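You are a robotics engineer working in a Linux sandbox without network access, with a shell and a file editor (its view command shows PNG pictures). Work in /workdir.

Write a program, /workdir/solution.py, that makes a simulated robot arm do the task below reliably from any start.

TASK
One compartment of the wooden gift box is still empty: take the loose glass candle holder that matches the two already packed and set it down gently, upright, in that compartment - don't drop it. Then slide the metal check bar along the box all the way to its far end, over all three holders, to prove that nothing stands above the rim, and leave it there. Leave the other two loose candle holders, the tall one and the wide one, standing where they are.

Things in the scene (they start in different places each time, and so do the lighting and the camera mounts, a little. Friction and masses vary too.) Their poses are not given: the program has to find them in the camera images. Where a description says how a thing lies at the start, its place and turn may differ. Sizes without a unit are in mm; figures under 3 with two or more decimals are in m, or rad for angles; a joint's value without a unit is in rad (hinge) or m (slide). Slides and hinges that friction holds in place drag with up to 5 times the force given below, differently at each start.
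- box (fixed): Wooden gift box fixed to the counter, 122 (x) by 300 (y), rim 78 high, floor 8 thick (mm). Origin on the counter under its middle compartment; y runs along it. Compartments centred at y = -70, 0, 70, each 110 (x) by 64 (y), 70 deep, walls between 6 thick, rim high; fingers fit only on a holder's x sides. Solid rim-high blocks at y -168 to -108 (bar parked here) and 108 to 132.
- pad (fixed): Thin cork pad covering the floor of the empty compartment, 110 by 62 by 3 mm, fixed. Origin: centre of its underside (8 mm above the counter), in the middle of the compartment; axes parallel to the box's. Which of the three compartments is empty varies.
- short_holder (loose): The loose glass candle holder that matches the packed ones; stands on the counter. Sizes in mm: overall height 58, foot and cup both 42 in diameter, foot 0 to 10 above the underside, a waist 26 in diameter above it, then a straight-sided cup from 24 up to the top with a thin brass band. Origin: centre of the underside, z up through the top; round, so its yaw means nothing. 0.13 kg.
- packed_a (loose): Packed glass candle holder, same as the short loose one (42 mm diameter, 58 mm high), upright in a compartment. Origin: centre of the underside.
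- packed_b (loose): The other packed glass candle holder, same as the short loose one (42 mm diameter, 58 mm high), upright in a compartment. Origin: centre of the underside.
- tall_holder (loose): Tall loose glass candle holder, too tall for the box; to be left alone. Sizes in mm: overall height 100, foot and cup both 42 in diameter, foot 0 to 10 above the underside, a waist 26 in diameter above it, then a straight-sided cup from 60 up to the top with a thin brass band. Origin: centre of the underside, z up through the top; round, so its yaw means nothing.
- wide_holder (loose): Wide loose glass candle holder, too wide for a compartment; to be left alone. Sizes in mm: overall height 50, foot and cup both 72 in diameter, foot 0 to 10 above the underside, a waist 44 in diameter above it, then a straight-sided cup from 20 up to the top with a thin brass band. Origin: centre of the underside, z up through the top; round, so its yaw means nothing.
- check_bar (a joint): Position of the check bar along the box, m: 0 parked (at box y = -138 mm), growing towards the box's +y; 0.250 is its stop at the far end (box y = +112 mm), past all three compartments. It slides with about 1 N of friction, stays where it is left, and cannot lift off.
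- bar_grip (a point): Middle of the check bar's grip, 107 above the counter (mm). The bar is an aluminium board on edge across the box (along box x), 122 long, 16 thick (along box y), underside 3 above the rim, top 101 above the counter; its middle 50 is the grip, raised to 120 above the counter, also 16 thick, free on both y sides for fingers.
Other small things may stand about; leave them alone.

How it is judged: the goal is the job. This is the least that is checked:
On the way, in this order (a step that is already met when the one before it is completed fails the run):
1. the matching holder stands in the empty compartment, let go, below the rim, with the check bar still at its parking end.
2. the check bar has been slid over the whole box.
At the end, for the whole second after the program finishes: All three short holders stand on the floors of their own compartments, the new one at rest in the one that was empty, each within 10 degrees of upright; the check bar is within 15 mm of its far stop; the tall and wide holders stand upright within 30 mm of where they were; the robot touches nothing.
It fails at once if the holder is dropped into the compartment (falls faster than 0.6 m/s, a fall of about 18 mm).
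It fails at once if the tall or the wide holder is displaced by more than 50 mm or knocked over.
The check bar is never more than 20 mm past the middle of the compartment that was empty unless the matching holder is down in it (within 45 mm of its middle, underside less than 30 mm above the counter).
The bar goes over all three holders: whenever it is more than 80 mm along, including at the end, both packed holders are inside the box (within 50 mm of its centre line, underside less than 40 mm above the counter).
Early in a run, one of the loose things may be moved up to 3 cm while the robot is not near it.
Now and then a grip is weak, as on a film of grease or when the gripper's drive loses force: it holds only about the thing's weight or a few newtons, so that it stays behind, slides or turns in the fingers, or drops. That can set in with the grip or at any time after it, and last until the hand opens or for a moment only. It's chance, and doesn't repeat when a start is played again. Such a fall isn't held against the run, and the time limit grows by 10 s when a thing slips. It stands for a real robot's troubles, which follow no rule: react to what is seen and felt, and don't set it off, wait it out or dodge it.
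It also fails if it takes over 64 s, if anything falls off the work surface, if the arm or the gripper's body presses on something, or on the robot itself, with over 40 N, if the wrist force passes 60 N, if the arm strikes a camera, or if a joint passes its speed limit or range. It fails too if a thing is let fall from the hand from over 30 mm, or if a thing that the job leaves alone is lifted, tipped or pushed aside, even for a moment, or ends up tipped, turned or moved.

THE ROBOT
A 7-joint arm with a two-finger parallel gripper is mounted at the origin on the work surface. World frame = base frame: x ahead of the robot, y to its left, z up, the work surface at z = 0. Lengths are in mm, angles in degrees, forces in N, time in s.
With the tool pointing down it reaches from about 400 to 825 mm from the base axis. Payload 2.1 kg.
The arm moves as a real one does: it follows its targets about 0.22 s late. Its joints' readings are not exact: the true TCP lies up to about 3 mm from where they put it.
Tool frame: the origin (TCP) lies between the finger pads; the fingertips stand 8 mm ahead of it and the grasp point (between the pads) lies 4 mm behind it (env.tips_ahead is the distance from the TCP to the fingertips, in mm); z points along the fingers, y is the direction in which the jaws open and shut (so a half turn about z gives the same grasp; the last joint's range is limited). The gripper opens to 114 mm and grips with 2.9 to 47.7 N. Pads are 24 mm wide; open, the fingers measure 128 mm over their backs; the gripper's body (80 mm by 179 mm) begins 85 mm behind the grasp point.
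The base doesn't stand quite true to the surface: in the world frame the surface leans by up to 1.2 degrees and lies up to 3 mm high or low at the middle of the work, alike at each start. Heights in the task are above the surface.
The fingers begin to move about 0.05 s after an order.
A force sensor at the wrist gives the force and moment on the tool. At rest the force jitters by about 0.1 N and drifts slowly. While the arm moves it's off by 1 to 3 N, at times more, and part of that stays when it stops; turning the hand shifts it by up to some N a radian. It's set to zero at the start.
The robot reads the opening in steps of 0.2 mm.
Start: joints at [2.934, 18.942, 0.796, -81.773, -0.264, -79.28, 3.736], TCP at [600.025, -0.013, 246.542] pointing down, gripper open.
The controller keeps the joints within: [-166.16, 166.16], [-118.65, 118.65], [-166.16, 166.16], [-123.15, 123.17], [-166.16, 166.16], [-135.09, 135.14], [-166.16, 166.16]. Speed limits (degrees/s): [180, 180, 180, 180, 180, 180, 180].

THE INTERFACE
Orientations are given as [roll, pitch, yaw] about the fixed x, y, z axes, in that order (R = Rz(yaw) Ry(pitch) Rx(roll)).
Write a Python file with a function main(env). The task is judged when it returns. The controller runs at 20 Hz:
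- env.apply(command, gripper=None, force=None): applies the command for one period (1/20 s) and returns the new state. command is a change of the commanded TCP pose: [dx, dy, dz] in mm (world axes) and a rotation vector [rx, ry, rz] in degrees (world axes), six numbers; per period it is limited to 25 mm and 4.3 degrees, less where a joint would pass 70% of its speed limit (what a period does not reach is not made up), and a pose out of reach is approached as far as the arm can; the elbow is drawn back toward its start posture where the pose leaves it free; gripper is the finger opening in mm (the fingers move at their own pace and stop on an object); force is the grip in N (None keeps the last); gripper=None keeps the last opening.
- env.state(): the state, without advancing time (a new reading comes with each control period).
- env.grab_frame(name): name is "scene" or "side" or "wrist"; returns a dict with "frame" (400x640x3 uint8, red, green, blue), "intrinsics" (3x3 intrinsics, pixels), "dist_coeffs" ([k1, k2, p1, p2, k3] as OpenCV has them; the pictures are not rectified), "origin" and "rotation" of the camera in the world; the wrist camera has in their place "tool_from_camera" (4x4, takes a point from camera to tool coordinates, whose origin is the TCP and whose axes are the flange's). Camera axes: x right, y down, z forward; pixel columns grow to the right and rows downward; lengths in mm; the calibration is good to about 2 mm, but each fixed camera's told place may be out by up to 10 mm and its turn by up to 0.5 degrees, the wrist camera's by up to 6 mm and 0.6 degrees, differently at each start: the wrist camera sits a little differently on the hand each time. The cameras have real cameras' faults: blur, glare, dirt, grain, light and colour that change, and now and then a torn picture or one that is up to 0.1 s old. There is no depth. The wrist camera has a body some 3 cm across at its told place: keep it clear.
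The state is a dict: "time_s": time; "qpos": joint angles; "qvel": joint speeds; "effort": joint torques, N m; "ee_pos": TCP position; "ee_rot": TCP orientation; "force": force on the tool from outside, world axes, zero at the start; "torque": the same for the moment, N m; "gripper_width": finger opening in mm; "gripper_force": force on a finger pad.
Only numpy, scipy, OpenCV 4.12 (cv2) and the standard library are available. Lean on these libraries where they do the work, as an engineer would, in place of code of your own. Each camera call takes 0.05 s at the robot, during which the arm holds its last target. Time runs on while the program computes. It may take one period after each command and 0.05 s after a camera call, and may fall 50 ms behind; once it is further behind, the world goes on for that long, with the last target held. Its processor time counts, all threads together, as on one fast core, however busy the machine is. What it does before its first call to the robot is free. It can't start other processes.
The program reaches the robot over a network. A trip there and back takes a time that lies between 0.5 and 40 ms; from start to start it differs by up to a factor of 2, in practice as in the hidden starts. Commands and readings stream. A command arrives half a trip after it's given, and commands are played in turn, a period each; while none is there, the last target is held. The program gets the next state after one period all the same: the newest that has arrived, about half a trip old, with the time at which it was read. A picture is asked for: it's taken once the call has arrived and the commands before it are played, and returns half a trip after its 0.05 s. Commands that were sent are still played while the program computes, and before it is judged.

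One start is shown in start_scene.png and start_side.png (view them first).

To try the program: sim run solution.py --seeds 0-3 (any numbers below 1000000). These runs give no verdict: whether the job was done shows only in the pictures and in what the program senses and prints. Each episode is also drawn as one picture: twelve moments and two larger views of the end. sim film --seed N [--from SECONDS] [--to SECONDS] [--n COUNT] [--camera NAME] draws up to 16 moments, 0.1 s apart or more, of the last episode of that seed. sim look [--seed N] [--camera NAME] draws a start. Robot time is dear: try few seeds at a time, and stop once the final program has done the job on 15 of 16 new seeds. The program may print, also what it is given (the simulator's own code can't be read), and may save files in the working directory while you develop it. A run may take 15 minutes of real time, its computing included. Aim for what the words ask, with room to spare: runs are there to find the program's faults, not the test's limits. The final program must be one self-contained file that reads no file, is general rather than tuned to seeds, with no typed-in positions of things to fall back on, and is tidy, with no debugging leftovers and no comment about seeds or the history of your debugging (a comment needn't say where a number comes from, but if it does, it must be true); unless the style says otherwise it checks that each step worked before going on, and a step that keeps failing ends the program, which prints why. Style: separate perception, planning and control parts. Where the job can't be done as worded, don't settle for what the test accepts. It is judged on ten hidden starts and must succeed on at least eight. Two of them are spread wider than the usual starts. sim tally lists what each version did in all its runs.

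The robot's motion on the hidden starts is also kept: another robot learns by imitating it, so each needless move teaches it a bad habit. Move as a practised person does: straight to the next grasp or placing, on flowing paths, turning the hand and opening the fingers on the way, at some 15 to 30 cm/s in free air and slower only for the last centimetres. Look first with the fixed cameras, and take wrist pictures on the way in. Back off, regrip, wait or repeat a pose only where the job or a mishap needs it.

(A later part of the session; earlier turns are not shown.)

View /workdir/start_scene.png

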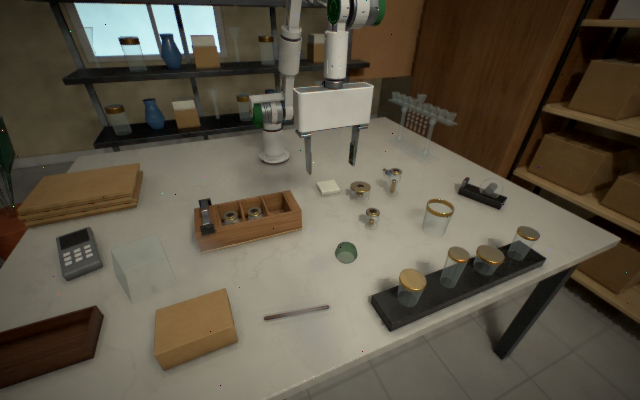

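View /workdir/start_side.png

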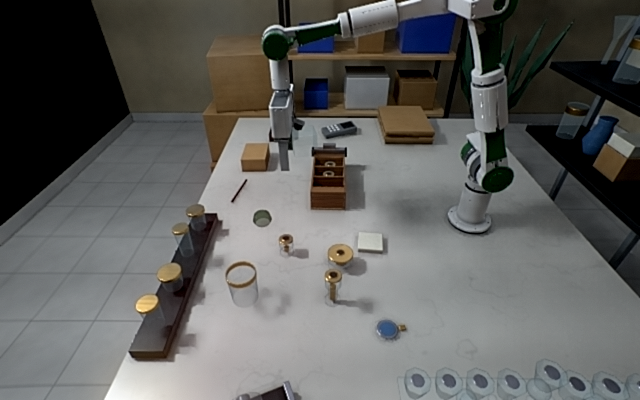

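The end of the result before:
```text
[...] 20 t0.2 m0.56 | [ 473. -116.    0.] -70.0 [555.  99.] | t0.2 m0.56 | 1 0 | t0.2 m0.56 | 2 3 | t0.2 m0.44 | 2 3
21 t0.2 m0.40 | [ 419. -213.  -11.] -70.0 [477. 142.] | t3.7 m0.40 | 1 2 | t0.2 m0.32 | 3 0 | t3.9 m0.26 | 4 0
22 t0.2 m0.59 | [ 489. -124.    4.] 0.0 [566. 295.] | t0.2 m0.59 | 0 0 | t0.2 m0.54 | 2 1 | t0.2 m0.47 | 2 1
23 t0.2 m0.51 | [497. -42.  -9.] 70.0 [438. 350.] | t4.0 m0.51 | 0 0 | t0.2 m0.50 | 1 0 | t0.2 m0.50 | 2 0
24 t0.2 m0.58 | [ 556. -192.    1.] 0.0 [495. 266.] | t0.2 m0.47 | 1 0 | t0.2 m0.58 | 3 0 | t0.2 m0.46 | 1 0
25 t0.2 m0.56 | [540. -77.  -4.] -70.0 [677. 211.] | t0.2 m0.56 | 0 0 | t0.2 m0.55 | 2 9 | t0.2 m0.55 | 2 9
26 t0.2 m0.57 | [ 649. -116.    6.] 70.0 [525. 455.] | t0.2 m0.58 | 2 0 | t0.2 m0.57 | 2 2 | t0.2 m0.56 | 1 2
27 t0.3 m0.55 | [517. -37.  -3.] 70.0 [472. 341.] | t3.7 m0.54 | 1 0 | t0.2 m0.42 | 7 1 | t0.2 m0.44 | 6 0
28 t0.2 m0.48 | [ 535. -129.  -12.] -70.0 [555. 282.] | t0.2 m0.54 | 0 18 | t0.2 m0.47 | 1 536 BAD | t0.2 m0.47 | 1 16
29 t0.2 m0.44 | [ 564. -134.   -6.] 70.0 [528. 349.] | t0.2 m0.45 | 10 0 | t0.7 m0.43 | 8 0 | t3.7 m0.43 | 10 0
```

```bash
cd /workdir && grep -n "^def \|^class \|^    def " solution.py | head -150; sed -n '/^def box_guesses/,/^def empty_compartment/p' solution.py; cat dev/t12.py
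```

```text
37:class Kind:
45:class JobFailed(Exception):
49:def from_rpy(angles):
53:def pose_matrix(position, rotation=Rotation.identity()):
59:def transform(matrix, points):
63:def box_frame(box):
68:def to_box(box, points):
72:def box_distance(box, places, far_end=BOX_FAR_END):
78:def ring(radius, count=40):
83:def cylinder(xy, radius, low, high):
87:def direction(heading):
91:def wrap(angle, period=360.0):
95:def span(limit, step):
103:class View:
106:    def __init__(self, shot, pose):
117:    def fixed(cls, shot):
120:    def project(self, points):
125:    def sample(channel, pixels):
129:    def silhouettes(self, bodies):
137:    def plan(self, channel, height, low, high, step):
146:class Edge:
155:class Fit:
161:def line(start, end, rising, channel, spacing=5.0):
168:def circle(radius, sign, channel):
174:def fit_edges(view, edges, place, guess, spread, search, hidden=None):
184:    def linearise(parameters):
193:    def contrast(pixels, normal, reach):
231:def peaks(votes, low, step, least, apart=20.0):
237:def combine(views, places):
248:def calibrate_mount(shot, opening):
259:    def mount(error):
268:def hand_mask(view, tool, opening, holding=False):
283:def box_edges(eye):
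303:def fit_box(view, guess, shift, turn, hidden=None):
311:def box_guesses(views):
342:def compartment_votes(view, box):
350:def find_box(views):
352:    def judge(guess):
370:def empty_compartment(votes):
380:def circle_votes(plan, radius, step):
391:def top_votes(view, kind, height, low, high, packed=False, step=2.0):
393:    def votes(channel, radius):
404:def brassiness(view, xy, kind):
411:def long_stem(view, xy, kind):
422:class Candidate:
428:def holder_candidates(views, box, kind):
433:    def sighting(view, vote, xy):
451:def find_holders(views, box, doubted, least):
461:    def merit(choice):
474:def fit_top(view, kind, expected, reach, rise=5.0, packed=False, hidden=None):
498:def known_things(box, others):
505:class Clutter:
508:    def __init__(self, view, hidden, top, box, others):
516:    def gap(self, points):
522:def find_lying(view, hidden, near, reach, box, others):
565:def attitude(yaw, lean=0.0):
570:def travel_time(distance, turn=0.0):
574:def nudge_time(offset):
579:def packing_yaw(box):
585:def clearance(tcp, yaw, lean, box, others, clutter=None):
599:def grasp_point(top):
603:def grasp_yaw(top, preferred, room, box, others, clutter=None):
605:    def merit(yaw):
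613:def lying_grasp(top, heading):
620:def righting_lean(yaw, heading):
625:def righting_room(tcp, heading, box, others):
633:def righting_place(tcp, yaw, heading, spare, box, others):
635:    def merit(option):
645:def pushing_point(box, bar_y):
659:class Stroke:
665:    def share(self, tick):
670:    def advance(self):
674:    def rest(self):
678:class Arm:
681:    def __init__(self, env):
688:    def position(self):
692:    def width(self):
696:    def pad_force(self):
700:    def final(self):
705:    def goal(self):
708:    def force(self, ticks=1):
711:    def move(self, duration, delay=0.0, xy=None, z=None, yaw=None, lean=None):
717:    def step(self, extra=(0, 0, 0)):
726:    def run(self, duration, until=None, velocity=(0, 0, 0)):
734:    def arrive(self, until=None):
739:    def cancel(self):
742:    def halt(self, lift=0.0):
747:    def brake(self):
754:    def settle(self):
761:    def open_to(self, opening):
766:class Cameras:
769:    def __init__(self, env):
772:    def fixed(self):
775:    def wrist(self, holding=False):
793:class Mishap(Exception):
797:class NotThere(Mishap):
801:class Job:
802:    def __init__(self, env):
811:    def report(self, message):
814:    def run(self):
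822:    def pack(self):
845:    def packed_top(self):
849:    def refine_box(self, view, hidden, shift, turn):
856:    def locate_holders(self, views, least):
864:    def survey(self):
887:    def look_from_afar(self, least):
891:    def sight_holder(self, reach):
902:    def sight_others(self, view, hidden, reach):
908:    def sees_packed(self, view, hidden):
916:    def find_again(self):
947:    def holding(self):
950:    def check_holding(self):
954:    def descend(self):
963:    def grip(self):
969:    def touch_down(self, z, duration, delay=0.0):
988:    def reach_for_holder(self):
1015:    def carry(self):
1037:    def put_back(self, start):
1052:    def line_up(self):
1065:    def set_down(self):
1091:    def sight_lying(self):
1106:    def lay_for_righting(self, tcp, yaw):
1130:    def stand_up(self):
1156:    def slide_bar(self):
1189:def main(env):
def box_guesses(views):
    """Rough poses for box-sized things that look wooden from all the views, the likeliest first.

    The box is taken to be turned by less than 90 degrees, that is, with the bar parked towards the robot's right.
    """
    (low, high), step = WORK_AREA, 4.0
    slices = []
    for view in views:
        counter, warmest = np.percentile(view.plan(view.warmth, 0, low, high, step), [40, 95])
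        contrast = np.clip(warmest - counter, 0.1, 0.7)  # glare or a smeared lens washes the colours out
        wood = np.clip(((view.warmth - counter) / contrast - 0.17) / 0.3, 0, 1)
        slices += [view.plan(wood, z, low, high, step) for z in (15, 60)]
    footprint = np.pad(np.min(slices, axis=0) + np.mean(slices, axis=0), 50).astype(np.float32)
    x, y = np.meshgrid(*[span(50 * step, step)] * 2, indexing="ij")
    half_length, middle = (BOX_FAR_END - BOX_NEAR_END) / 2, (BOX_FAR_END + BOX_NEAR_END) / 2
    matches = []
    for yaw in np.arange(-88, 90, 4.0):
        c, s, _ = direction(yaw)
        outside = np.maximum(np.abs(c * x + s * y) - BOX_HALF_WIDTH, np.abs(c * y - s * x) - half_length)
        inner, border = outside < 0, (outside >= 0) & (outside < 30)
        template = (inner / inner.sum() - 0.7 * border / border.sum()).astype(np.float32)
        match = cv2.matchTemplate(footprint, template, cv2.TM_CCORR)
        matches += [(score, yaw, centre) for score, centre in peaks(match, low, step, 0.1, apart=80)[:4]]
    guesses = []
    for _, yaw, centre in sorted(matches, key=lambda match: -match[0]):
        guess = np.r_[centre - middle * direction(yaw + 90)[:2], 0, yaw]
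        if all(abs(yaw - other[3]) > 6 or np.linalg.norm(guess[:2] - other[:2]) > 40 for other in guesses):
            guesses.append(guess)
    return guesses[:40]


def compartment_votes(view, box):
    """For each compartment, how clearly a holder's top shows in it."""
    centres = transform(box_frame(box), [[0, y, 0] for y in COMPARTMENTS])[:, :2]
    height = box[2] + BOX_FLOOR + SHORT.height
    return np.array([top_votes(view, SHORT, height, centre - 52, centre + 52, packed=True)[14:-14, 14:-14].max()
                     for centre in centres])


def find_box(views):
    """The box's pose and the best votes for a holder in each compartment, from the fixed views; None if not found."""
    def judge(guess):
        fits = [fit_box(view, guess, 24, 4) for view in views]
        poses = np.array([fit.value for fit in fits])
        votes = np.array([compartment_votes(view, pose) for view, pose in zip(views, poses)])
        fewest, second, _ = np.sort(votes.mean(axis=0))
        disagreement = np.linalg.norm(np.ptp(poses[:, :2], axis=0)) / 400
        merit = np.mean([fit.support for fit in fits]) + second - fewest - disagreement
        return merit, np.r_[combine(views, poses), 0, poses[:, 3].mean()], votes.max(axis=0)

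    best = (0.0, None, None)
    for guess in box_guesses(views):
        along = np.r_[direction(guess[3] + 90), 0]
        best = max([best, *(judge(guess + shift * along) for shift in (-36, 0, 36))], key=lambda judged: judged[0])
        if best[0] > 1.1:
            break
    return best[1:] if best[0] > 0.6 else None


def empty_compartment(votes):
import sys;sys.path.insert(0,'/workdir')
from solution import *
import pickle,time
from multiprocessing import Pool
np.set_printoptions(precision=0,suppress=True,linewidth=200)
def haze(f,k,g):
    f=dict(f);f['frame']=np.clip(f['frame']*(1-k)*g+k*np.array([255,245,235]),0,255).astype('u1');return f
def one(s):
    L,F=pickle.load(open(f'/workdir/data/r{s}.pkl','rb'));a,b=F[0][2],F[1][2];o=[];ref=None
    for fs in ((a,b),(haze(a,.6,1.5),b),(a,haze(b,.6,1.3)),(haze(a,.4,1.2),haze(b,.4,1.2))):
        V=[View.fixed(f) for f in fs];t0=time.process_time();r=find_box(V);dt=time.process_time()-t0
        if r is None:o.append('NOBOX');continue
        vv=r[1]
        if s!=203:
            b0=F[2][1];tool=pose_matrix(b0['ee_pos'],from_rpy(b0['ee_rot']));w=View(F[2][2],tool@calibrate_mount(F[2][2],113.6));ft=fit_box(w,r[0],20,3,hand_mask(w,tool,113.6));vv=np.maximum(vv,compartment_votes(w,ft.value))
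        r=(r[0],empty_compartment(vv));o.append('t%.1f m%.2f'%(dt,np.diff(np.sort(vv))[0]))
        H=find_holders(V,r[0],[],.2);h=H.get(SHORT,np.zeros(2))
        if ref is None: ref=(r,h);o.append(f'{r[0][[0,1,3]]} {r[1]} {h}');continue
        db,dh=np.linalg.norm(r[0][:2]-ref[0][0][:2]),np.linalg.norm(h-ref[1])
        o.append('%.0f %.0f%s'%(db,dh,' BAD' if db>15 or dh>25 or r[1]!=ref[0][1] else ''))
    return f'{s} '+' | '.join(o)
with Pool(4) as p: print('\n'.join(p.map(one,[203,105,*range(30)])))
```

```bash
cd /workdir && python - <<'E'
s=open('solution.py').read()
s=s.replace("""    for guess in box_guesses(views):
        along""","""    for tried, guess in enumerate(box_guesses(views)):
        along""")
s=s.replace("""        if best[0] > 1.1:
            break""","""        if best[0] > max(1.1 - 0.05 * tried, 0.8):  # a clear fit ends the search at once, a fair one a little later
            break""")
open('solution.py','w').write(s)
E
OMP_NUM_THREADS=1 python dev/t12.py; awk 'length>120' solution.py; sed -n 795,945p solution.py
```

```text
203 t1.2 m0.20 | [ 632. -194.   -6.] 70.0 [466. 164.] | NOBOX | t3.9 m0.05 | 1 0 BAD | t4.2 m0.02 | 0 0 BAD
105 t0.2 m0.58 | [624. -87.   1.] 70.0 [597. 295.] | t0.2 m0.53 | 1 0 | t0.2 m0.58 | 3 0 | t0.2 m0.51 | 3 0
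0 t0.2 m0.48 | [ 449. -157.  -12.] 0.0 [660. 115.] | t0.2 m0.48 | 1 5 | t0.2 m0.46 | 1 0 | t0.2 m0.41 | 1 0
1 t0.2 m0.56 | [ 600. -160.   11.] 70.0 [549. 420.] | t0.4 m0.59 | 2 0 | t0.2 m0.57 | 1 0 | t0.2 m0.60 | 0 0
2 t0.2 m0.59 | [479. -22. -10.] -70.0 [514. 454.] | t0.2 m0.63 | 1 0 | t0.2 m0.58 | 2 1 | t0.2 m0.62 | 2 1
3 t0.2 m0.60 | [ 574. -204.    1.] -70.0 [371. 273.] | t0.2 m0.58 | 1 1 | t0.2 m0.60 | 3 2 | t0.2 m0.58 | 3 1
4 t0.2 m0.50 | [ 533. -160.  -10.] 70.0 [525.  98.] | t0.2 m0.56 | 0 0 | t0.2 m0.50 | 1 0 | t0.2 m0.56 | 1 0
5 t0.3 m0.47 | [524.   5.  -7.] 0.0 [664. 191.] | t0.2 m0.47 | 1 1 | t0.2 m0.47 | 4 1 | t0.2 m0.48 | 3 1
6 t0.2 m0.43 | [ 442. -200.   -4.] -70.0 [486. 309.] | t0.4 m0.43 | 1 1 | t0.2 m0.46 | 1 0 | t0.3 m0.41 | 0 1
7 t0.2 m0.48 | [ 493. -170.   -7.] -70.0 [478. 138.] | t0.2 m0.48 | 0 0 | t0.2 m0.42 | 2 0 | t0.2 m0.37 | 1 0
8 t0.2 m0.58 | [ 538. -183.    7.] -70.0 [594. 251.] | t0.4 m0.54 | 2 0 | t0.2 m0.58 | 1 0 | t0.2 m0.52 | 2 0
9 t0.5 m0.37 | [ 466. -255.    6.] 0.0 [521. 298.] | t0.4 m0.40 | 0 1 | t0.6 m0.37 | 5 0 | t0.3 m0.40 | 2 1
10 t0.2 m0.54 | [638. -60.  -9.] -70.0 [372. 311.] | t0.2 m0.54 | 0 1 | t0.2 m0.54 | 1 0 | t0.2 m0.52 | 1 0
11 t0.2 m0.54 | [ 582. -114.  -12.] 70.0 [517. 106.] | t0.2 m0.63 | 0 0 | t0.2 m0.54 | 1 0 | t0.2 m0.60 | 1 0
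12 t0.2 m0.57 | [618. -92.  -8.] 70.0 [420. 143.] | t0.2 m0.57 | 1 0 | t0.2 m0.56 | 3 11 | t0.2 m0.56 | 2 1
13 t0.2 m0.47 | [ 566. -106.   -6.] 0.0 [614. 247.] | t0.2 m0.46 | 1 1 | t0.2 m0.55 | 2 1 | t0.2 m0.57 | 2 1
14 t0.2 m0.41 | [574. -17.   8.] -70.0 [537. 280.] | t0.2 m0.41 | 0 1 | t0.2 m0.53 | 5 1 | t0.2 m0.50 | 3 1
15 t0.2 m0.56 | [516.  -6. -13.] 0.0 [606. 188.] | t0.2 m0.56 | 0 388 BAD | t0.4 m0.55 | 2 0 | t0.2 m0.55 | 1 7
16 t0.2 m0.52 | [614. -90.  -4.] 70.0 [560. 377.] | t0.2 m0.52 | 0 0 | t0.2 m0.43 | 1 1 | t0.2 m0.44 | 2 1
17 t0.2 m0.56 | [ 516. -145.   -4.] 70.0 [641. 208.] | t0.2 m0.55 | 1 0 | t0.2 m0.56 | 2 1 | t0.2 m0.52 | 2 1
18 t0.2 m0.55 | [ 480. -136.  -11.] 70.0 [512. 290.] | t0.3 m0.62 | 1 1 | t0.2 m0.55 | 1 1 | t0.2 m0.52 | 0 1
19 t0.2 m0.54 | [ 422. -196.  -10.] 70.0 [580. 223.] | t0.2 m0.45 | 3 0 | t0.2 m0.53 | 1 15 | t0.2 m0.41 | 2 5
20 t0.2 m0.56 | [ 473. -116.    0.] -70.0 [555.  99.] | t0.2 m0.56 | 1 0 | t0.2 m0.56 | 2 3 | t0.2 m0.44 | 2 3
21 t0.2 m0.40 | [ 419. -213.  -11.] -70.0 [477. 142.] | t0.7 m0.40 | 1 2 | t0.2 m0.32 | 3 0 | t0.3 m0.26 | 4 0
22 t0.2 m0.59 | [ 489. -124.    4.] 0.0 [566. 295.] | t0.2 m0.59 | 0 0 | t0.2 m0.54 | 2 1 | t0.2 m0.47 | 2 1
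23 t0.2 m0.51 | [497. -42.  -9.] 70.0 [438. 350.] | t0.3 m0.51 | 0 0 | t0.2 m0.50 | 1 0 | t0.2 m0.50 | 2 0
24 t0.2 m0.58 | [ 556. -192.    1.] 0.0 [495. 266.] | t0.2 m0.47 | 1 0 | t0.3 m0.58 | 3 0 | t0.2 m0.46 | 1 0
25 t0.2 m0.56 | [540. -77.  -4.] -70.0 [677. 211.] | t0.2 m0.56 | 0 0 | t0.2 m0.55 | 2 9 | t0.2 m0.55 | 2 9
26 t0.2 m0.57 | [ 649. -116.    6.] 70.0 [525. 455.] | t0.2 m0.58 | 2 0 | t0.2 m0.57 | 2 2 | t0.2 m0.56 | 1 2
27 t0.3 m0.55 | [517. -37.  -3.] 70.0 [472. 341.] | t0.4 m0.54 | 1 0 | t0.2 m0.42 | 7 1 | t0.2 m0.44 | 6 0
28 t0.2 m0.48 | [ 535. -129.  -12.] -70.0 [555. 282.] | t0.2 m0.54 | 0 18 | t0.2 m0.47 | 1 536 BAD | t0.2 m0.47 | 1 16
29 t0.2 m0.44 | [ 564. -134.   -6.] 70.0 [528. 349.] | t0.2 m0.45 | 10 0 | t0.4 m0.44 | 1 0 | t0.7 m0.44 | 0 0


class NotThere(Mishap):
    """The wrist camera does not confirm what the fixed cameras took for the short holder."""


class Job:
    def __init__(self, env):
        self.env, self.arm, self.cameras = env, Arm(env), Cameras(env)
        self.box = self.empty = None  # the box's pose, and the box y of the compartment to fill
        self.box_seen_close = False
        self.top = None  # the middle of the short holder's top
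        self.heading = None  # from its foot to its top, while it lies on its side
        self.first_stand = None  # where the wrist camera first saw it standing
        self.others, self.doubted = {}, []

    def report(self, message):
        print(f"{self.env.state()['time_s']:5.1f} s  {message}")

    def run(self):
        self.survey()
        self.pack()
        self.report("the holder stands in its compartment")
        if not any(self.slide_bar() for _ in range(2)):
            raise JobFailed("the check bar does not come to rest against its far stop")
        self.report("the bar is at its far stop")

    def pack(self):
        for _ in range(6):
            try:
                if self.heading is not None:
                    self.stand_up()
                self.reach_for_holder()
                self.carry()
                self.set_down()
                return
            except NotThere as mishap:
                self.report(mishap)
                self.doubted.append(self.top[:2])
                self.arm.move(0.5, z=max(CARRY_HEIGHT, self.arm.goal[2]))
                self.arm.settle()
                self.look_from_afar(0.25)
            except Mishap as mishap:
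                self.report(mishap)
                if self.find_again():
                    return
        raise JobFailed("the holder could not be packed in six tries")

    # ---- Looking

    def packed_top(self):
        """Where the holder's top belongs."""
        return transform(box_frame(self.box), [0, self.empty, PAD_TOP + SHORT.height])

    def refine_box(self, view, hidden, shift, turn):
        fit = fit_box(view, self.box, shift, turn, hidden)
        good = fit.support > 0.48 and fit.error[:2].max() < 1.5
        if good:
            self.box, self.box_seen_close = fit.value, True
        return good

    def locate_holders(self, views, least):
        places = find_holders(views, self.box, self.doubted, least)
        if SHORT not in places:
            return False
        self.top, self.heading = np.r_[places.pop(SHORT), SHORT.height], None
        self.others.update(places)
        return True

    def survey(self):
        """Find the box, its empty compartment and the holders before the arm moves."""
        for _ in range(4):
            views = self.cameras.fixed()
            found = find_box(views)
            if found is None:
                missing = "the box"
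                continue
            self.box, votes = found
            view, _, hidden = self.cameras.wrist()
            if self.refine_box(view, hidden, 20, 3):
                votes = np.maximum(votes, compartment_votes(view, self.box))
            self.empty = empty_compartment(votes)
            if self.empty is None:
                missing = "which compartment is empty"
            elif not self.locate_holders(views, 0.2):
                missing = "the short holder"
            else:
                self.report(f"box at {self.box[:2].round()}, turned {self.box[3]:.0f}, "
                            f"empty at y = {self.empty:.0f}; holder at {self.top[:2].round()}")
                return
        raise JobFailed(f"the cameras do not show {missing}")

    def look_from_afar(self, least):
        if not any(self.locate_holders(self.cameras.fixed(), least) for _ in range(2)):
            raise JobFailed("the short holder is not to be seen anywhere that it could be gripped")

    def sight_holder(self, reach):
        """Update the standing holder's place from a wrist picture; returns the view and its mask."""
        for _ in range(3):
            view, _, hidden = self.cameras.wrist()
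            top = fit_top(view, SHORT, self.top, reach, 3, hidden=hidden)
            if top is not None:
                self.top = top
                self.first_stand = top if self.first_stand is None else self.first_stand
                return view, hidden
        raise NotThere("the short holder is not where it was expected")

    def sight_others(self, view, hidden, reach):
        for kind, place in self.others.items():
            if np.linalg.norm(place - self.arm.position[:2]) < reach:
                top = fit_top(view, kind, np.r_[place, kind.height], 40, hidden=hidden)
                self.others[kind] = place if top is None else top[:2]

    def sees_packed(self, view, hidden):
        top = fit_top(view, SHORT, self.packed_top(), 40, 12, packed=True, hidden=hidden)
        if top is None:
            return False
        x, y, _ = to_box(self.box, top) - [0, self.empty, 0]
        self.report(f"a holder's top is seen ({x:+.0f}, {y:+.0f}) mm from the middle of the compartment")
        return abs(y) < 16

    def find_again(self):
        """Let go, back off and look for the holder. True if it has ended up standing in its compartment."""
        arm = self.arm
        lost_at = arm.position
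        arm.brake()
        arm.open_to(OPENING)
        for height in (CARRY_HEIGHT, SEARCH_HEIGHT) if lost_at[2] < LOOK_HEIGHT else (SEARCH_HEIGHT,):
            height = max(height, arm.goal[2])
            duration = travel_time(np.linalg.norm([*lost_at[:2], height] - arm.goal), arm.final[4])
            arm.move(duration, xy=lost_at, z=height)
            if abs(arm.final[4]) > 1:
                arm.move(duration, duration / 2, lean=0.0)
            arm.settle()
            view, _, hidden = self.cameras.wrist()
            if self.sees_packed(view, hidden):
                return True
            for stand in (0.0, RIM - 6):  # on the counter; on the rim or on a packed holder
                top = fit_top(view, SHORT, np.r_[lost_at[:2], stand + SHORT.height], 130, 6, stand > 0, hidden)
                if top is not None and (box_distance(self.box, top) < 0) == (stand > 0):
                    self.top, self.heading = top, None
                    return False
            self.sight_others(view, hidden, 250)
            lying = find_lying(view, hidden, lost_at, 220, self.box, self.others)
            if lying is not None:
                self.top, self.heading = lying
                return False
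        self.look_from_afar(0.6)
        return False

    # ---- Handling the holder
```

```bash
cd /workdir && sim run solution.py --seeds 203 | grep -v "drawn\|printed\|stands in"
```

```text
seed 203: ran (18.09 s, 1.56 s of it while the program computed)
  peaks (forces smoothed over 0.04 s; joint_speed as a share of its limit): {'wrist_N': 9.28, 'joint_speed': 0.33}
      1.8 s  box at [ 641. -189.], turned -7, empty at y = 70; holder at [466. 164.]
     11.4 s  a holder's top is seen (+2, -1) mm from the middle of the compartment
     15.6 s  the push has ended +1 mm from where the stop was expected
     16.8 s  the bar is at its far stop
1 run
```

```bash
cd /workdir && sim run solution.py --seeds 300-307 | grep -v "drawn\|printed\|stands in"
```

```bash
cd /workdir && ls pics | grep _203
```

```text
seed 300: ran (16.47 s, 0.54 s of it while the program computed)
  peaks (forces smoothed over 0.04 s; joint_speed as a share of its limit): {'wrist_N': 11.49, 'joint_speed': 0.36}
      0.8 s  box at [ 508. -199.], turned -6, empty at y = 0; holder at [477. 125.]
     10.1 s  a holder's top is seen (-0, +1) mm from the middle of the compartment
     14.0 s  the push has ended +2 mm from where the stop was expected
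     15.1 s  the bar is at its far stop
seed 301: ran (18.15 s, 0.66 s of it while the program computed)
  peaks (forces smoothed over 0.04 s; joint_speed as a share of its limit): {'wrist_N': 15.03, 'joint_speed': 0.23}
      0.9 s  box at [ 557. -119.], turned 11, empty at y = 0; holder at [345. 308.]
     11.8 s  a holder's top is seen (-0, +2) mm from the middle of the compartment
     15.7 s  the push has ended +1 mm from where the stop was expected
     16.8 s  the bar is at its far stop
seed 302: ran (17.0 s, 0.57 s of it while the program computed)
  peaks (forces smoothed over 0.04 s; joint_speed as a share of its limit): {'wrist_N': 14.64, 'joint_speed': 0.39}
      0.8 s  box at [ 590. -195.], turned 2, empty at y = -70; holder at [699.  88.]
     10.7 s  a holder's top is seen (+1, -1) mm from the middle of the compartment
     14.5 s  the push has ended +0 mm from where the stop was expected
     15.7 s  the bar is at its far stop
seed 303: ran (16.07 s, 0.55 s of it while the program computed)
  peaks (forces smoothed over 0.04 s; joint_speed as a share of its limit): {'wrist_N': 9.75, 'joint_speed': 0.33}
      0.8 s  box at [595. -66.], turned -6, empty at y = 0; holder at [459. 164.]
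      9.8 s  a holder's top is seen (-1, +1) mm from the middle of the compartment
     13.6 s  the push has ended +1 mm from where the stop was expected
     14.7 s  the bar is at its far stop
seed 304: ran (16.22 s, 0.54 s of it while the program computed)
  peaks (forces smoothed over 0.04 s; joint_speed as a share of its limit): {'wrist_N': 9.2, 'joint_speed': 0.37}
      0.8 s  box at [633. -81.], turned 3, empty at y = 70; holder at [683. 133.]
      9.5 s  a holder's top is seen (+0, +0) mm from the middle of the compartment
     13.7 s  the push has ended +0 mm from where the stop was expected
     14.9 s  the bar is at its far stop
seed 305: ran (20.67 s, 0.82 s of it while the program computed)
  peaks (forces smoothed over 0.04 s; joint_speed as a share of its limit): {'wrist_N': 10.7, 'joint_speed': 0.47}
      0.8 s  box at [580. -20.], turned 1, empty at y = -70; holder at [ 754. -224.]
      3.0 s  the short holder is not where it was expected
     14.7 s  a holder's top is seen (-0, +1) mm from the middle of the compartment
     18.2 s  the push has ended +2 mm from where the stop was expected
     19.3 s  the bar is at its far stop
seed 306: ran (18.62 s, 0.85 s of it while the program computed)
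  peaks (forces smoothed over 0.04 s; joint_speed as a share of its limit): {'wrist_N': 12.71, 'joint_speed': 0.25}
      1.1 s  box at [ 485. -165.], turned 9, empty at y = 70; holder at [555. 372.]
     11.9 s  a holder's top is seen (+0, +0) mm from the middle of the compartment
     16.1 s  the push has ended +1 mm from where the stop was expected
     17.3 s  the bar is at its far stop
seed 307: ran (18.72 s, 3.0 s of it while the program computed)
  peaks (forces smoothed over 0.04 s; joint_speed as a share of its limit): {'wrist_N': 10.35, 'joint_speed': 0.39}
      3.2 s  box at [567. -55.], turned 11, empty at y = 70; holder at [682. 116.]
     12.0 s  a holder's top is seen (+0, +0) mm from the middle of the compartment
     16.2 s  the push has ended +1 mm from where the stop was expected
     17.4 s  the bar is at its far stop
8 run
```

```text
film_100_203.png
```

```bash
cd /workdir && sim run solution.py --seeds 308-315 | grep -v "drawn\|printed\|stands in"; sim tally | tail -30; ls -t pics | head -20
```

```text
seed 308: ran (17.12 s, 0.74 s of it while the program computed)
  peaks (forces smoothed over 0.04 s; joint_speed as a share of its limit): {'wrist_N': 11.06, 'joint_speed': 0.31}
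      1.0 s  box at [ 483. -209.], turned -1, empty at y = 0; holder at [520. 235.]
     10.8 s  a holder's top is seen (+1, -0) mm from the middle of the compartment
     14.7 s  the push has ended +3 mm from where the stop was expected
     15.8 s  the bar is at its far stop
seed 309: ran (18.52 s, 0.54 s of it while the program computed)
  peaks (forces smoothed over 0.04 s; joint_speed as a share of its limit): {'wrist_N': 10.49, 'joint_speed': 0.26}
      0.8 s  box at [ 519. -134.], turned 3, empty at y = -70; holder at [388. 254.]
      5.2 s  the grip is weak; gripping anew
     12.5 s  a holder's top is seen (-1, +1) mm from the middle of the compartment
     16.0 s  the push has ended +2 mm from where the stop was expected
     17.2 s  the bar is at its far stop
seed 310: ran (17.82 s, 0.54 s of it while the program computed)
  peaks (forces smoothed over 0.04 s; joint_speed as a share of its limit): {'wrist_N': 15.36, 'joint_speed': 0.24}
      0.8 s  box at [ 469. -104.], turned 5, empty at y = 70; holder at [571. 359.]
     11.2 s  a holder's top is seen (-0, +1) mm from the middle of the compartment
     15.3 s  the push has ended +0 mm from where the stop was expected
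     16.5 s  the bar is at its far stop
seed 311: ran (16.65 s, 0.53 s of it while the program computed)
  peaks (forces smoothed over 0.04 s; joint_speed as a share of its limit): {'wrist_N': 10.18, 'joint_speed': 0.33}
      0.8 s  box at [544. -89.], turned 5, empty at y = 0; holder at [656. 236.]
     10.4 s  a holder's top is seen (+1, +0) mm from the middle of the compartment
     14.2 s  the push has ended +1 mm from where the stop was expected
     15.3 s  the bar is at its far stop
seed 312: ran (17.31 s, 0.57 s of it while the program computed)
  peaks (forces smoothed over 0.04 s; joint_speed as a share of its limit): {'wrist_N': 12.72, 'joint_speed': 0.28}
      0.8 s  box at [ 498. -208.], turned -12, empty at y = -70; holder at [554. 235.]
     11.4 s  a holder's top is seen (+1, -0) mm from the middle of the compartment
     14.8 s  the push has ended -1 mm from where the stop was expected
     16.0 s  the bar is at its far stop
seed 313: ran (17.77 s, 0.54 s of it while the program computed)
  peaks (forces smoothed over 0.04 s; joint_speed as a share of its limit): {'wrist_N': 10.37, 'joint_speed': 0.18}
      0.8 s  box at [619. -59.], turned -2, empty at y = 0; holder at [447. 374.]
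     11.4 s  a holder's top is seen (-1, +0) mm from the middle of the compartment
     15.3 s  the push has ended +1 mm from where the stop was expected
     16.4 s  the bar is at its far stop
seed 314: ran (16.72 s, 0.52 s of it while the program computed)
  peaks (forces smoothed over 0.04 s; joint_speed as a share of its limit): {'wrist_N': 10.72, 'joint_speed': 0.38}
      0.8 s  box at [ 498. -227.], turned 2, empty at y = -70; holder at [676. 126.]
     10.8 s  a holder's top is seen (+1, -1) mm from the middle of the compartment
     14.2 s  the push has ended -0 mm from where the stop was expected
     15.4 s  the bar is at its far stop
seed 315: ran (19.15 s, 3.62 s of it while the program computed)
  peaks (forces smoothed over 0.04 s; joint_speed as a share of its limit): {'wrist_N': 12.27, 'joint_speed': 0.38}
      3.9 s  box at [524. -28.], turned 6, empty at y = 0; holder at [699. 120.]
     12.8 s  a holder's top is seen (-0, +0) mm from the middle of the compartment
     16.7 s  the push has ended +1 mm from where the stop was expected
     17.8 s  the bar is at its far stop
8 run
version 1, dev/cap.py: 2 runs, on seeds 0-1; peak wrist force 0 N, highest fall 0 mm, largest shift of a thing to be left alone 0 mm
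version 2, dev/cap.py: 24 runs, on seeds 0-23; peak wrist force 0 N, highest fall 0 mm, largest shift of a thing to be left alone 0 mm
version 3, dev/dyn.py: 1 runs, on seeds 0; peak wrist force 1 N, highest fall 0 mm, largest shift of a thing to be left alone 0 mm
version 4, dev/run.py: 36 runs, on seeds 0-9,14-29,105,203; peak wrist force 21 N, highest fall 0 mm, largest shift of a thing to be left alone 0 mm
version 5, dev/drop.py: 6 runs, on seeds 8-13; peak wrist force 19 N, highest fall 95 mm, largest shift of a thing to be left alone 24 mm
version 6, dev/drop.py: 2 runs, on seeds 10,13; peak wrist force 14 N, highest fall 98 mm, largest shift of a thing to be left alone 0 mm
version 7, dev/topple.py: 4 runs, on seeds 16,26-27; peak wrist force 16 N, highest fall 67 mm, largest shift of a thing to be left alone 2 mm
version 8, solution.py: 16 runs, on seeds 100-115; peak wrist force 15 N, highest fall 0 mm, largest shift of a thing to be left alone 3 mm
version 9, solution.py: 8 runs, on seeds 200-207; peak wrist force 15 N, highest fall 0 mm, largest shift of a thing to be left alone 0 mm
version 10, solution.py as it stands: 17 runs, on seeds 203,300-315; peak wrist force 15 N, highest fall 0 mm, largest shift of a thing to be left alone 0 mm
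film_116_315.png
film_116_314.png
film_116_313.png
film_116_312.png
film_116_311.png
film_116_310.png
film_116_309.png
film_116_308.png
film_108_307.png
film_108_306.png
film_108_305.png
film_108_304.png
film_108_303.png
film_108_302.png
film_108_301.png
film_108_300.png
film_100_203.png
film_98_207.png
film_98_206.png
film_98_205.png
```

```bash
cd /workdir && python - <<'E'
import cv2,glob,numpy as np
ims=[]
for s in range(300,316):
    im=cv2.imread(glob.glob(f'pics/film_*_{s}.png')[0])[675:]
    im=cv2.resize(im,None,fx=.72,fy=.72,interpolation=cv2.INTER_AREA)
    cv2.putText(im,str(s),(5,45),0,.8,(0,0,255),2);ims.append(im)
print(ims[0].shape)
for k in (0,1):
    a=ims[8*k:8*k+8]
    cv2.imwrite(f'dev/end{k}.png',np.vstack([np.hstack(a[i:i+2]) for i in range(0,8,2)]))
E
```

View /workdir/dev/end0.png

View /workdir/dev/end1.png

View /workdir/pics/film_108_305.png

```text
(324, 864, 3)
```

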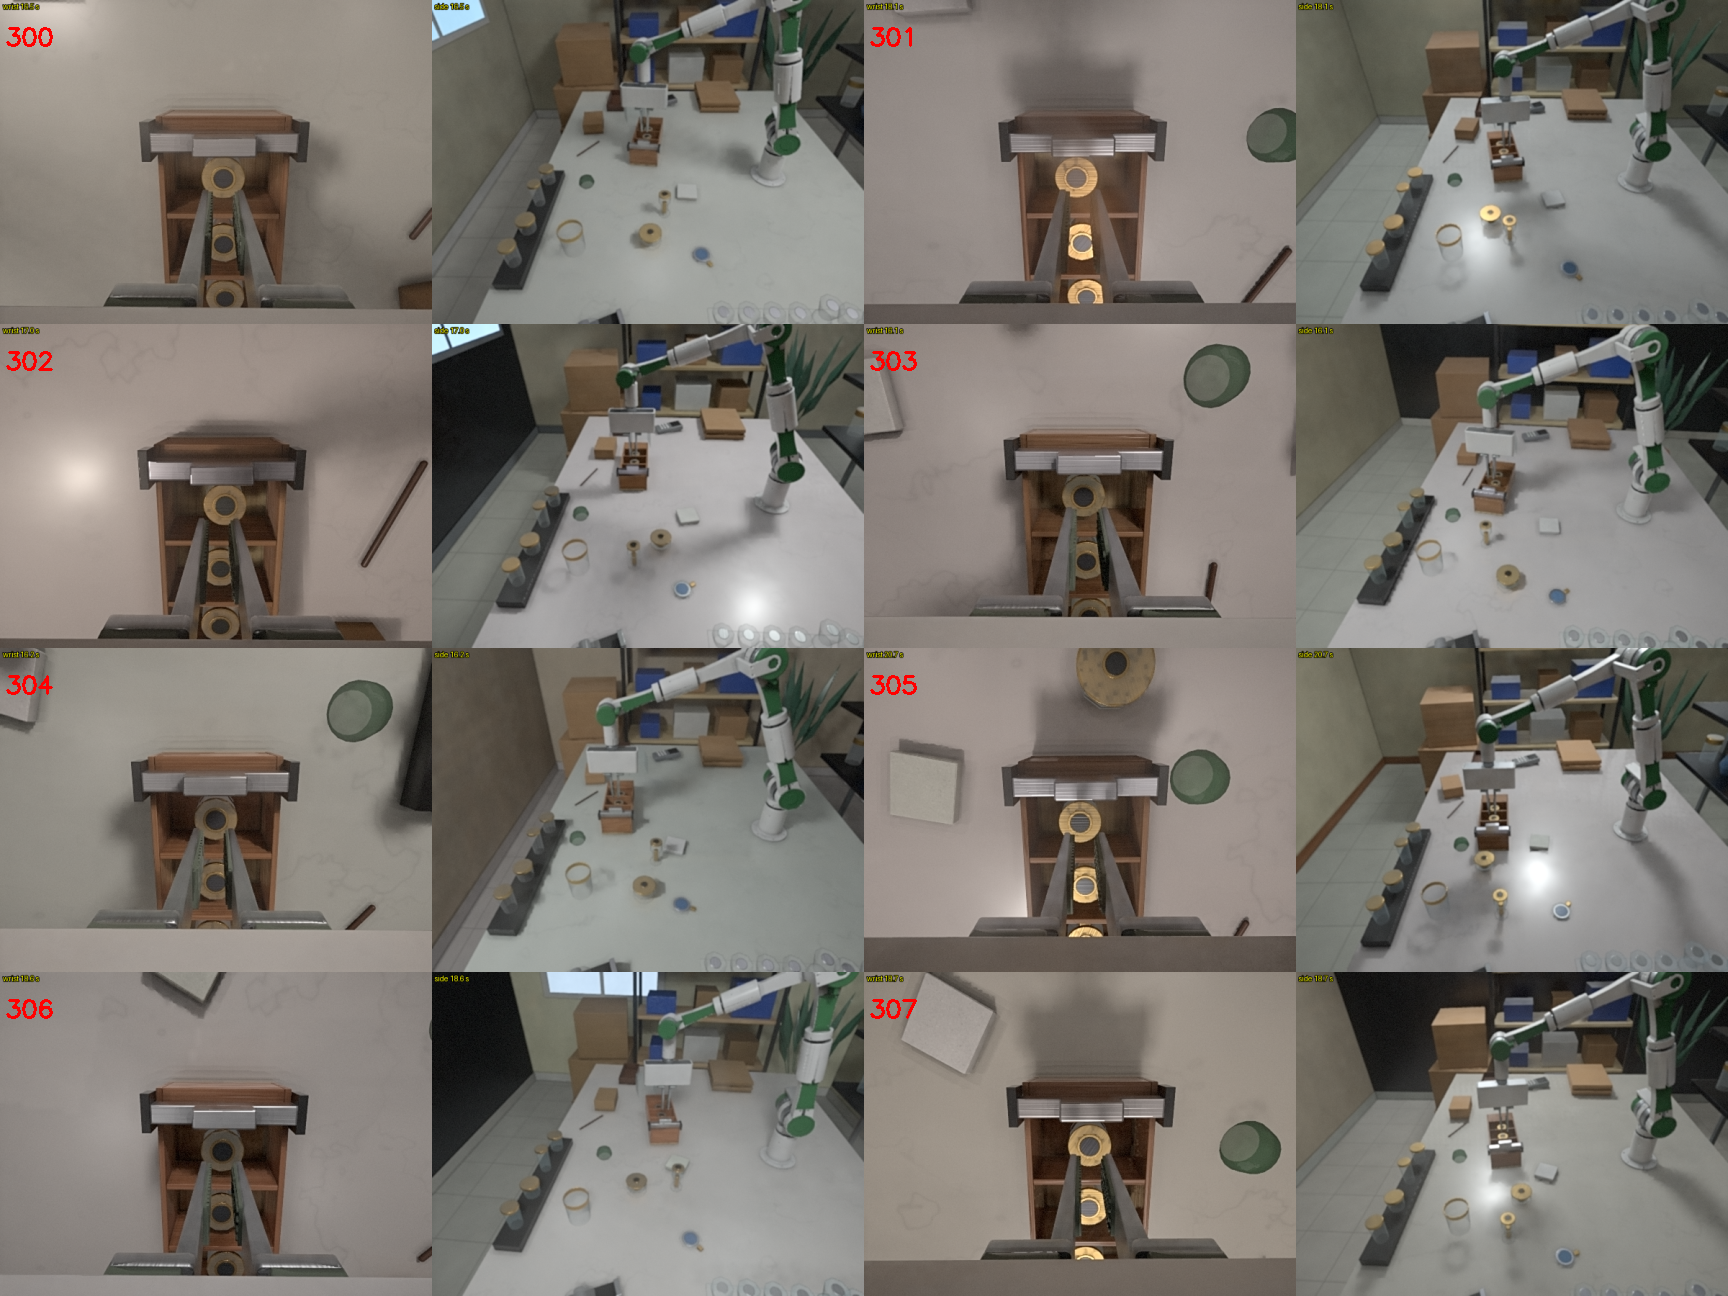

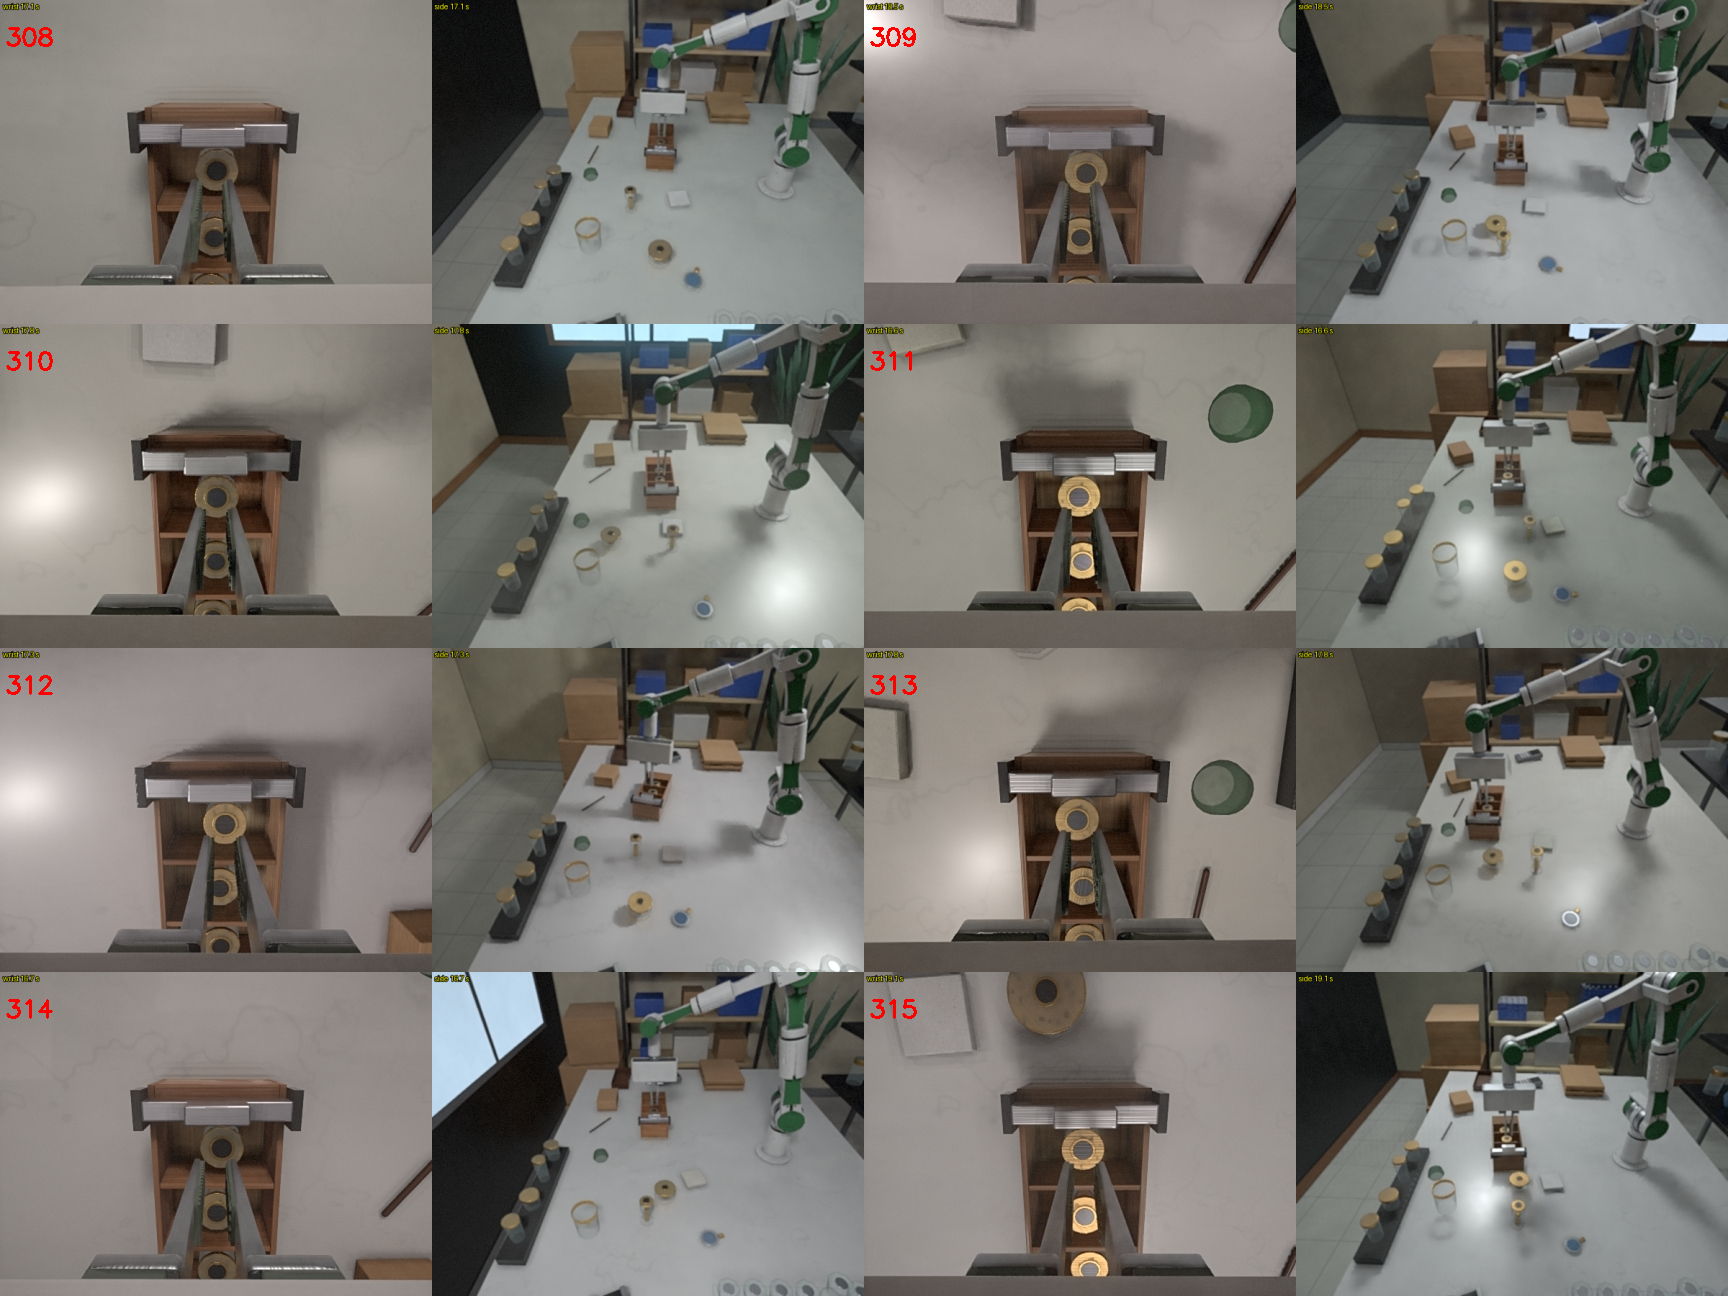

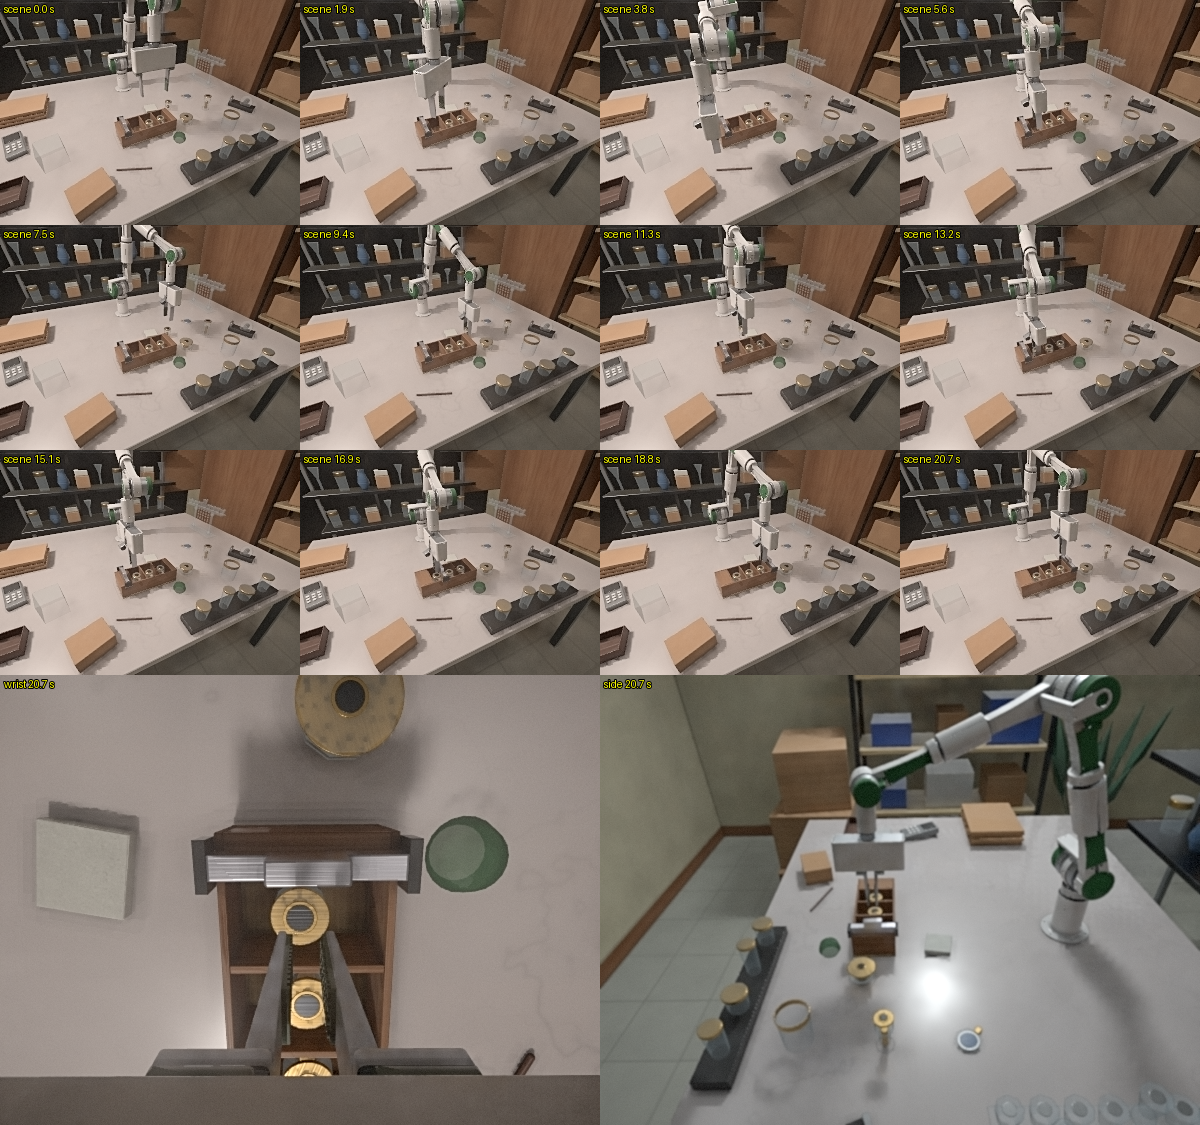

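```bash
cd /workdir && sed -n 1,36p solution.py; grep -n -i "seed\|debug\|open(\|pickle\|imwrite\|TODO" solution.py; grep -n "print(" solution.py; tail -12 solution.py; python -m pyflakes solution.py 2>&1 | head
```

```text
"""Pack the matching candle holder into the gift box, then slide the check bar over all three.

Lengths are in mm, angles in degrees, forces in N and times in s.
The parts are: geometry, perception, planning, control, and the job that ties them together.
"""
import itertools
from dataclasses import dataclass

import cv2
import numpy as np
from scipy import ndimage
from scipy.spatial.transform import Rotation

cv2.setNumThreads(1)

# ======================================================================================
# Geometry
# ======================================================================================

BOX_HALF_WIDTH, BOX_NEAR_END, BOX_FAR_END, RIM = 61.0, -168.0, 132.0, 78.0
COMPARTMENTS = (-70.0, 0.0, 70.0)
COMPARTMENT_HALF = (55.0, 32.0)
BOX_FLOOR, PAD_TOP = 8.0, 11.0
BAR_PARKED, BAR_STOP, BAR_HALF_THICKNESS, BAR_TOP = -138.0, 112.0, 8.0, 120.0
STEM_DEPTH = 41.0  # of the middle of the short holder's brass stem, under its top
SOCKET_RADIUS = 9.8  # the dark candle socket in the middle of a holder's brass top

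PAD_HALF_WIDTH, TIPS_AHEAD = 12.0, 8.0
FINGER_BACK = (6.9, 10.7)  # from the pad's face to the finger's back, at its tip and at its root
HAND_EDGE = (27.2, -112.6)  # tool x and z of the edge of the hand that the wrist camera looks past
START_TCP = np.array([600.025, -0.013, 246.542])
REACH = (330.0, 840.0)  # from the base axis, with the tool pointing down
WORK_AREA = np.array([[250.0, -500.0], [900.0, 600.0]])


@dataclass(frozen=True)
812:        print(f"{self.env.state()['time_s']:5.1f} s  {message}")
1193:        print(f"Stopped: {failure}")
        arm.halt()
        arm.move(0.4, xy=arm.goal - 15 * along)
        arm.move(0.7, 0.2, z=CARRY_HEIGHT)
        arm.arrive()
        return at_stop


def main(env):
    try:
        Job(env).run()
    except JobFailed as failure:
        print(f"Stopped: {failure}")
```

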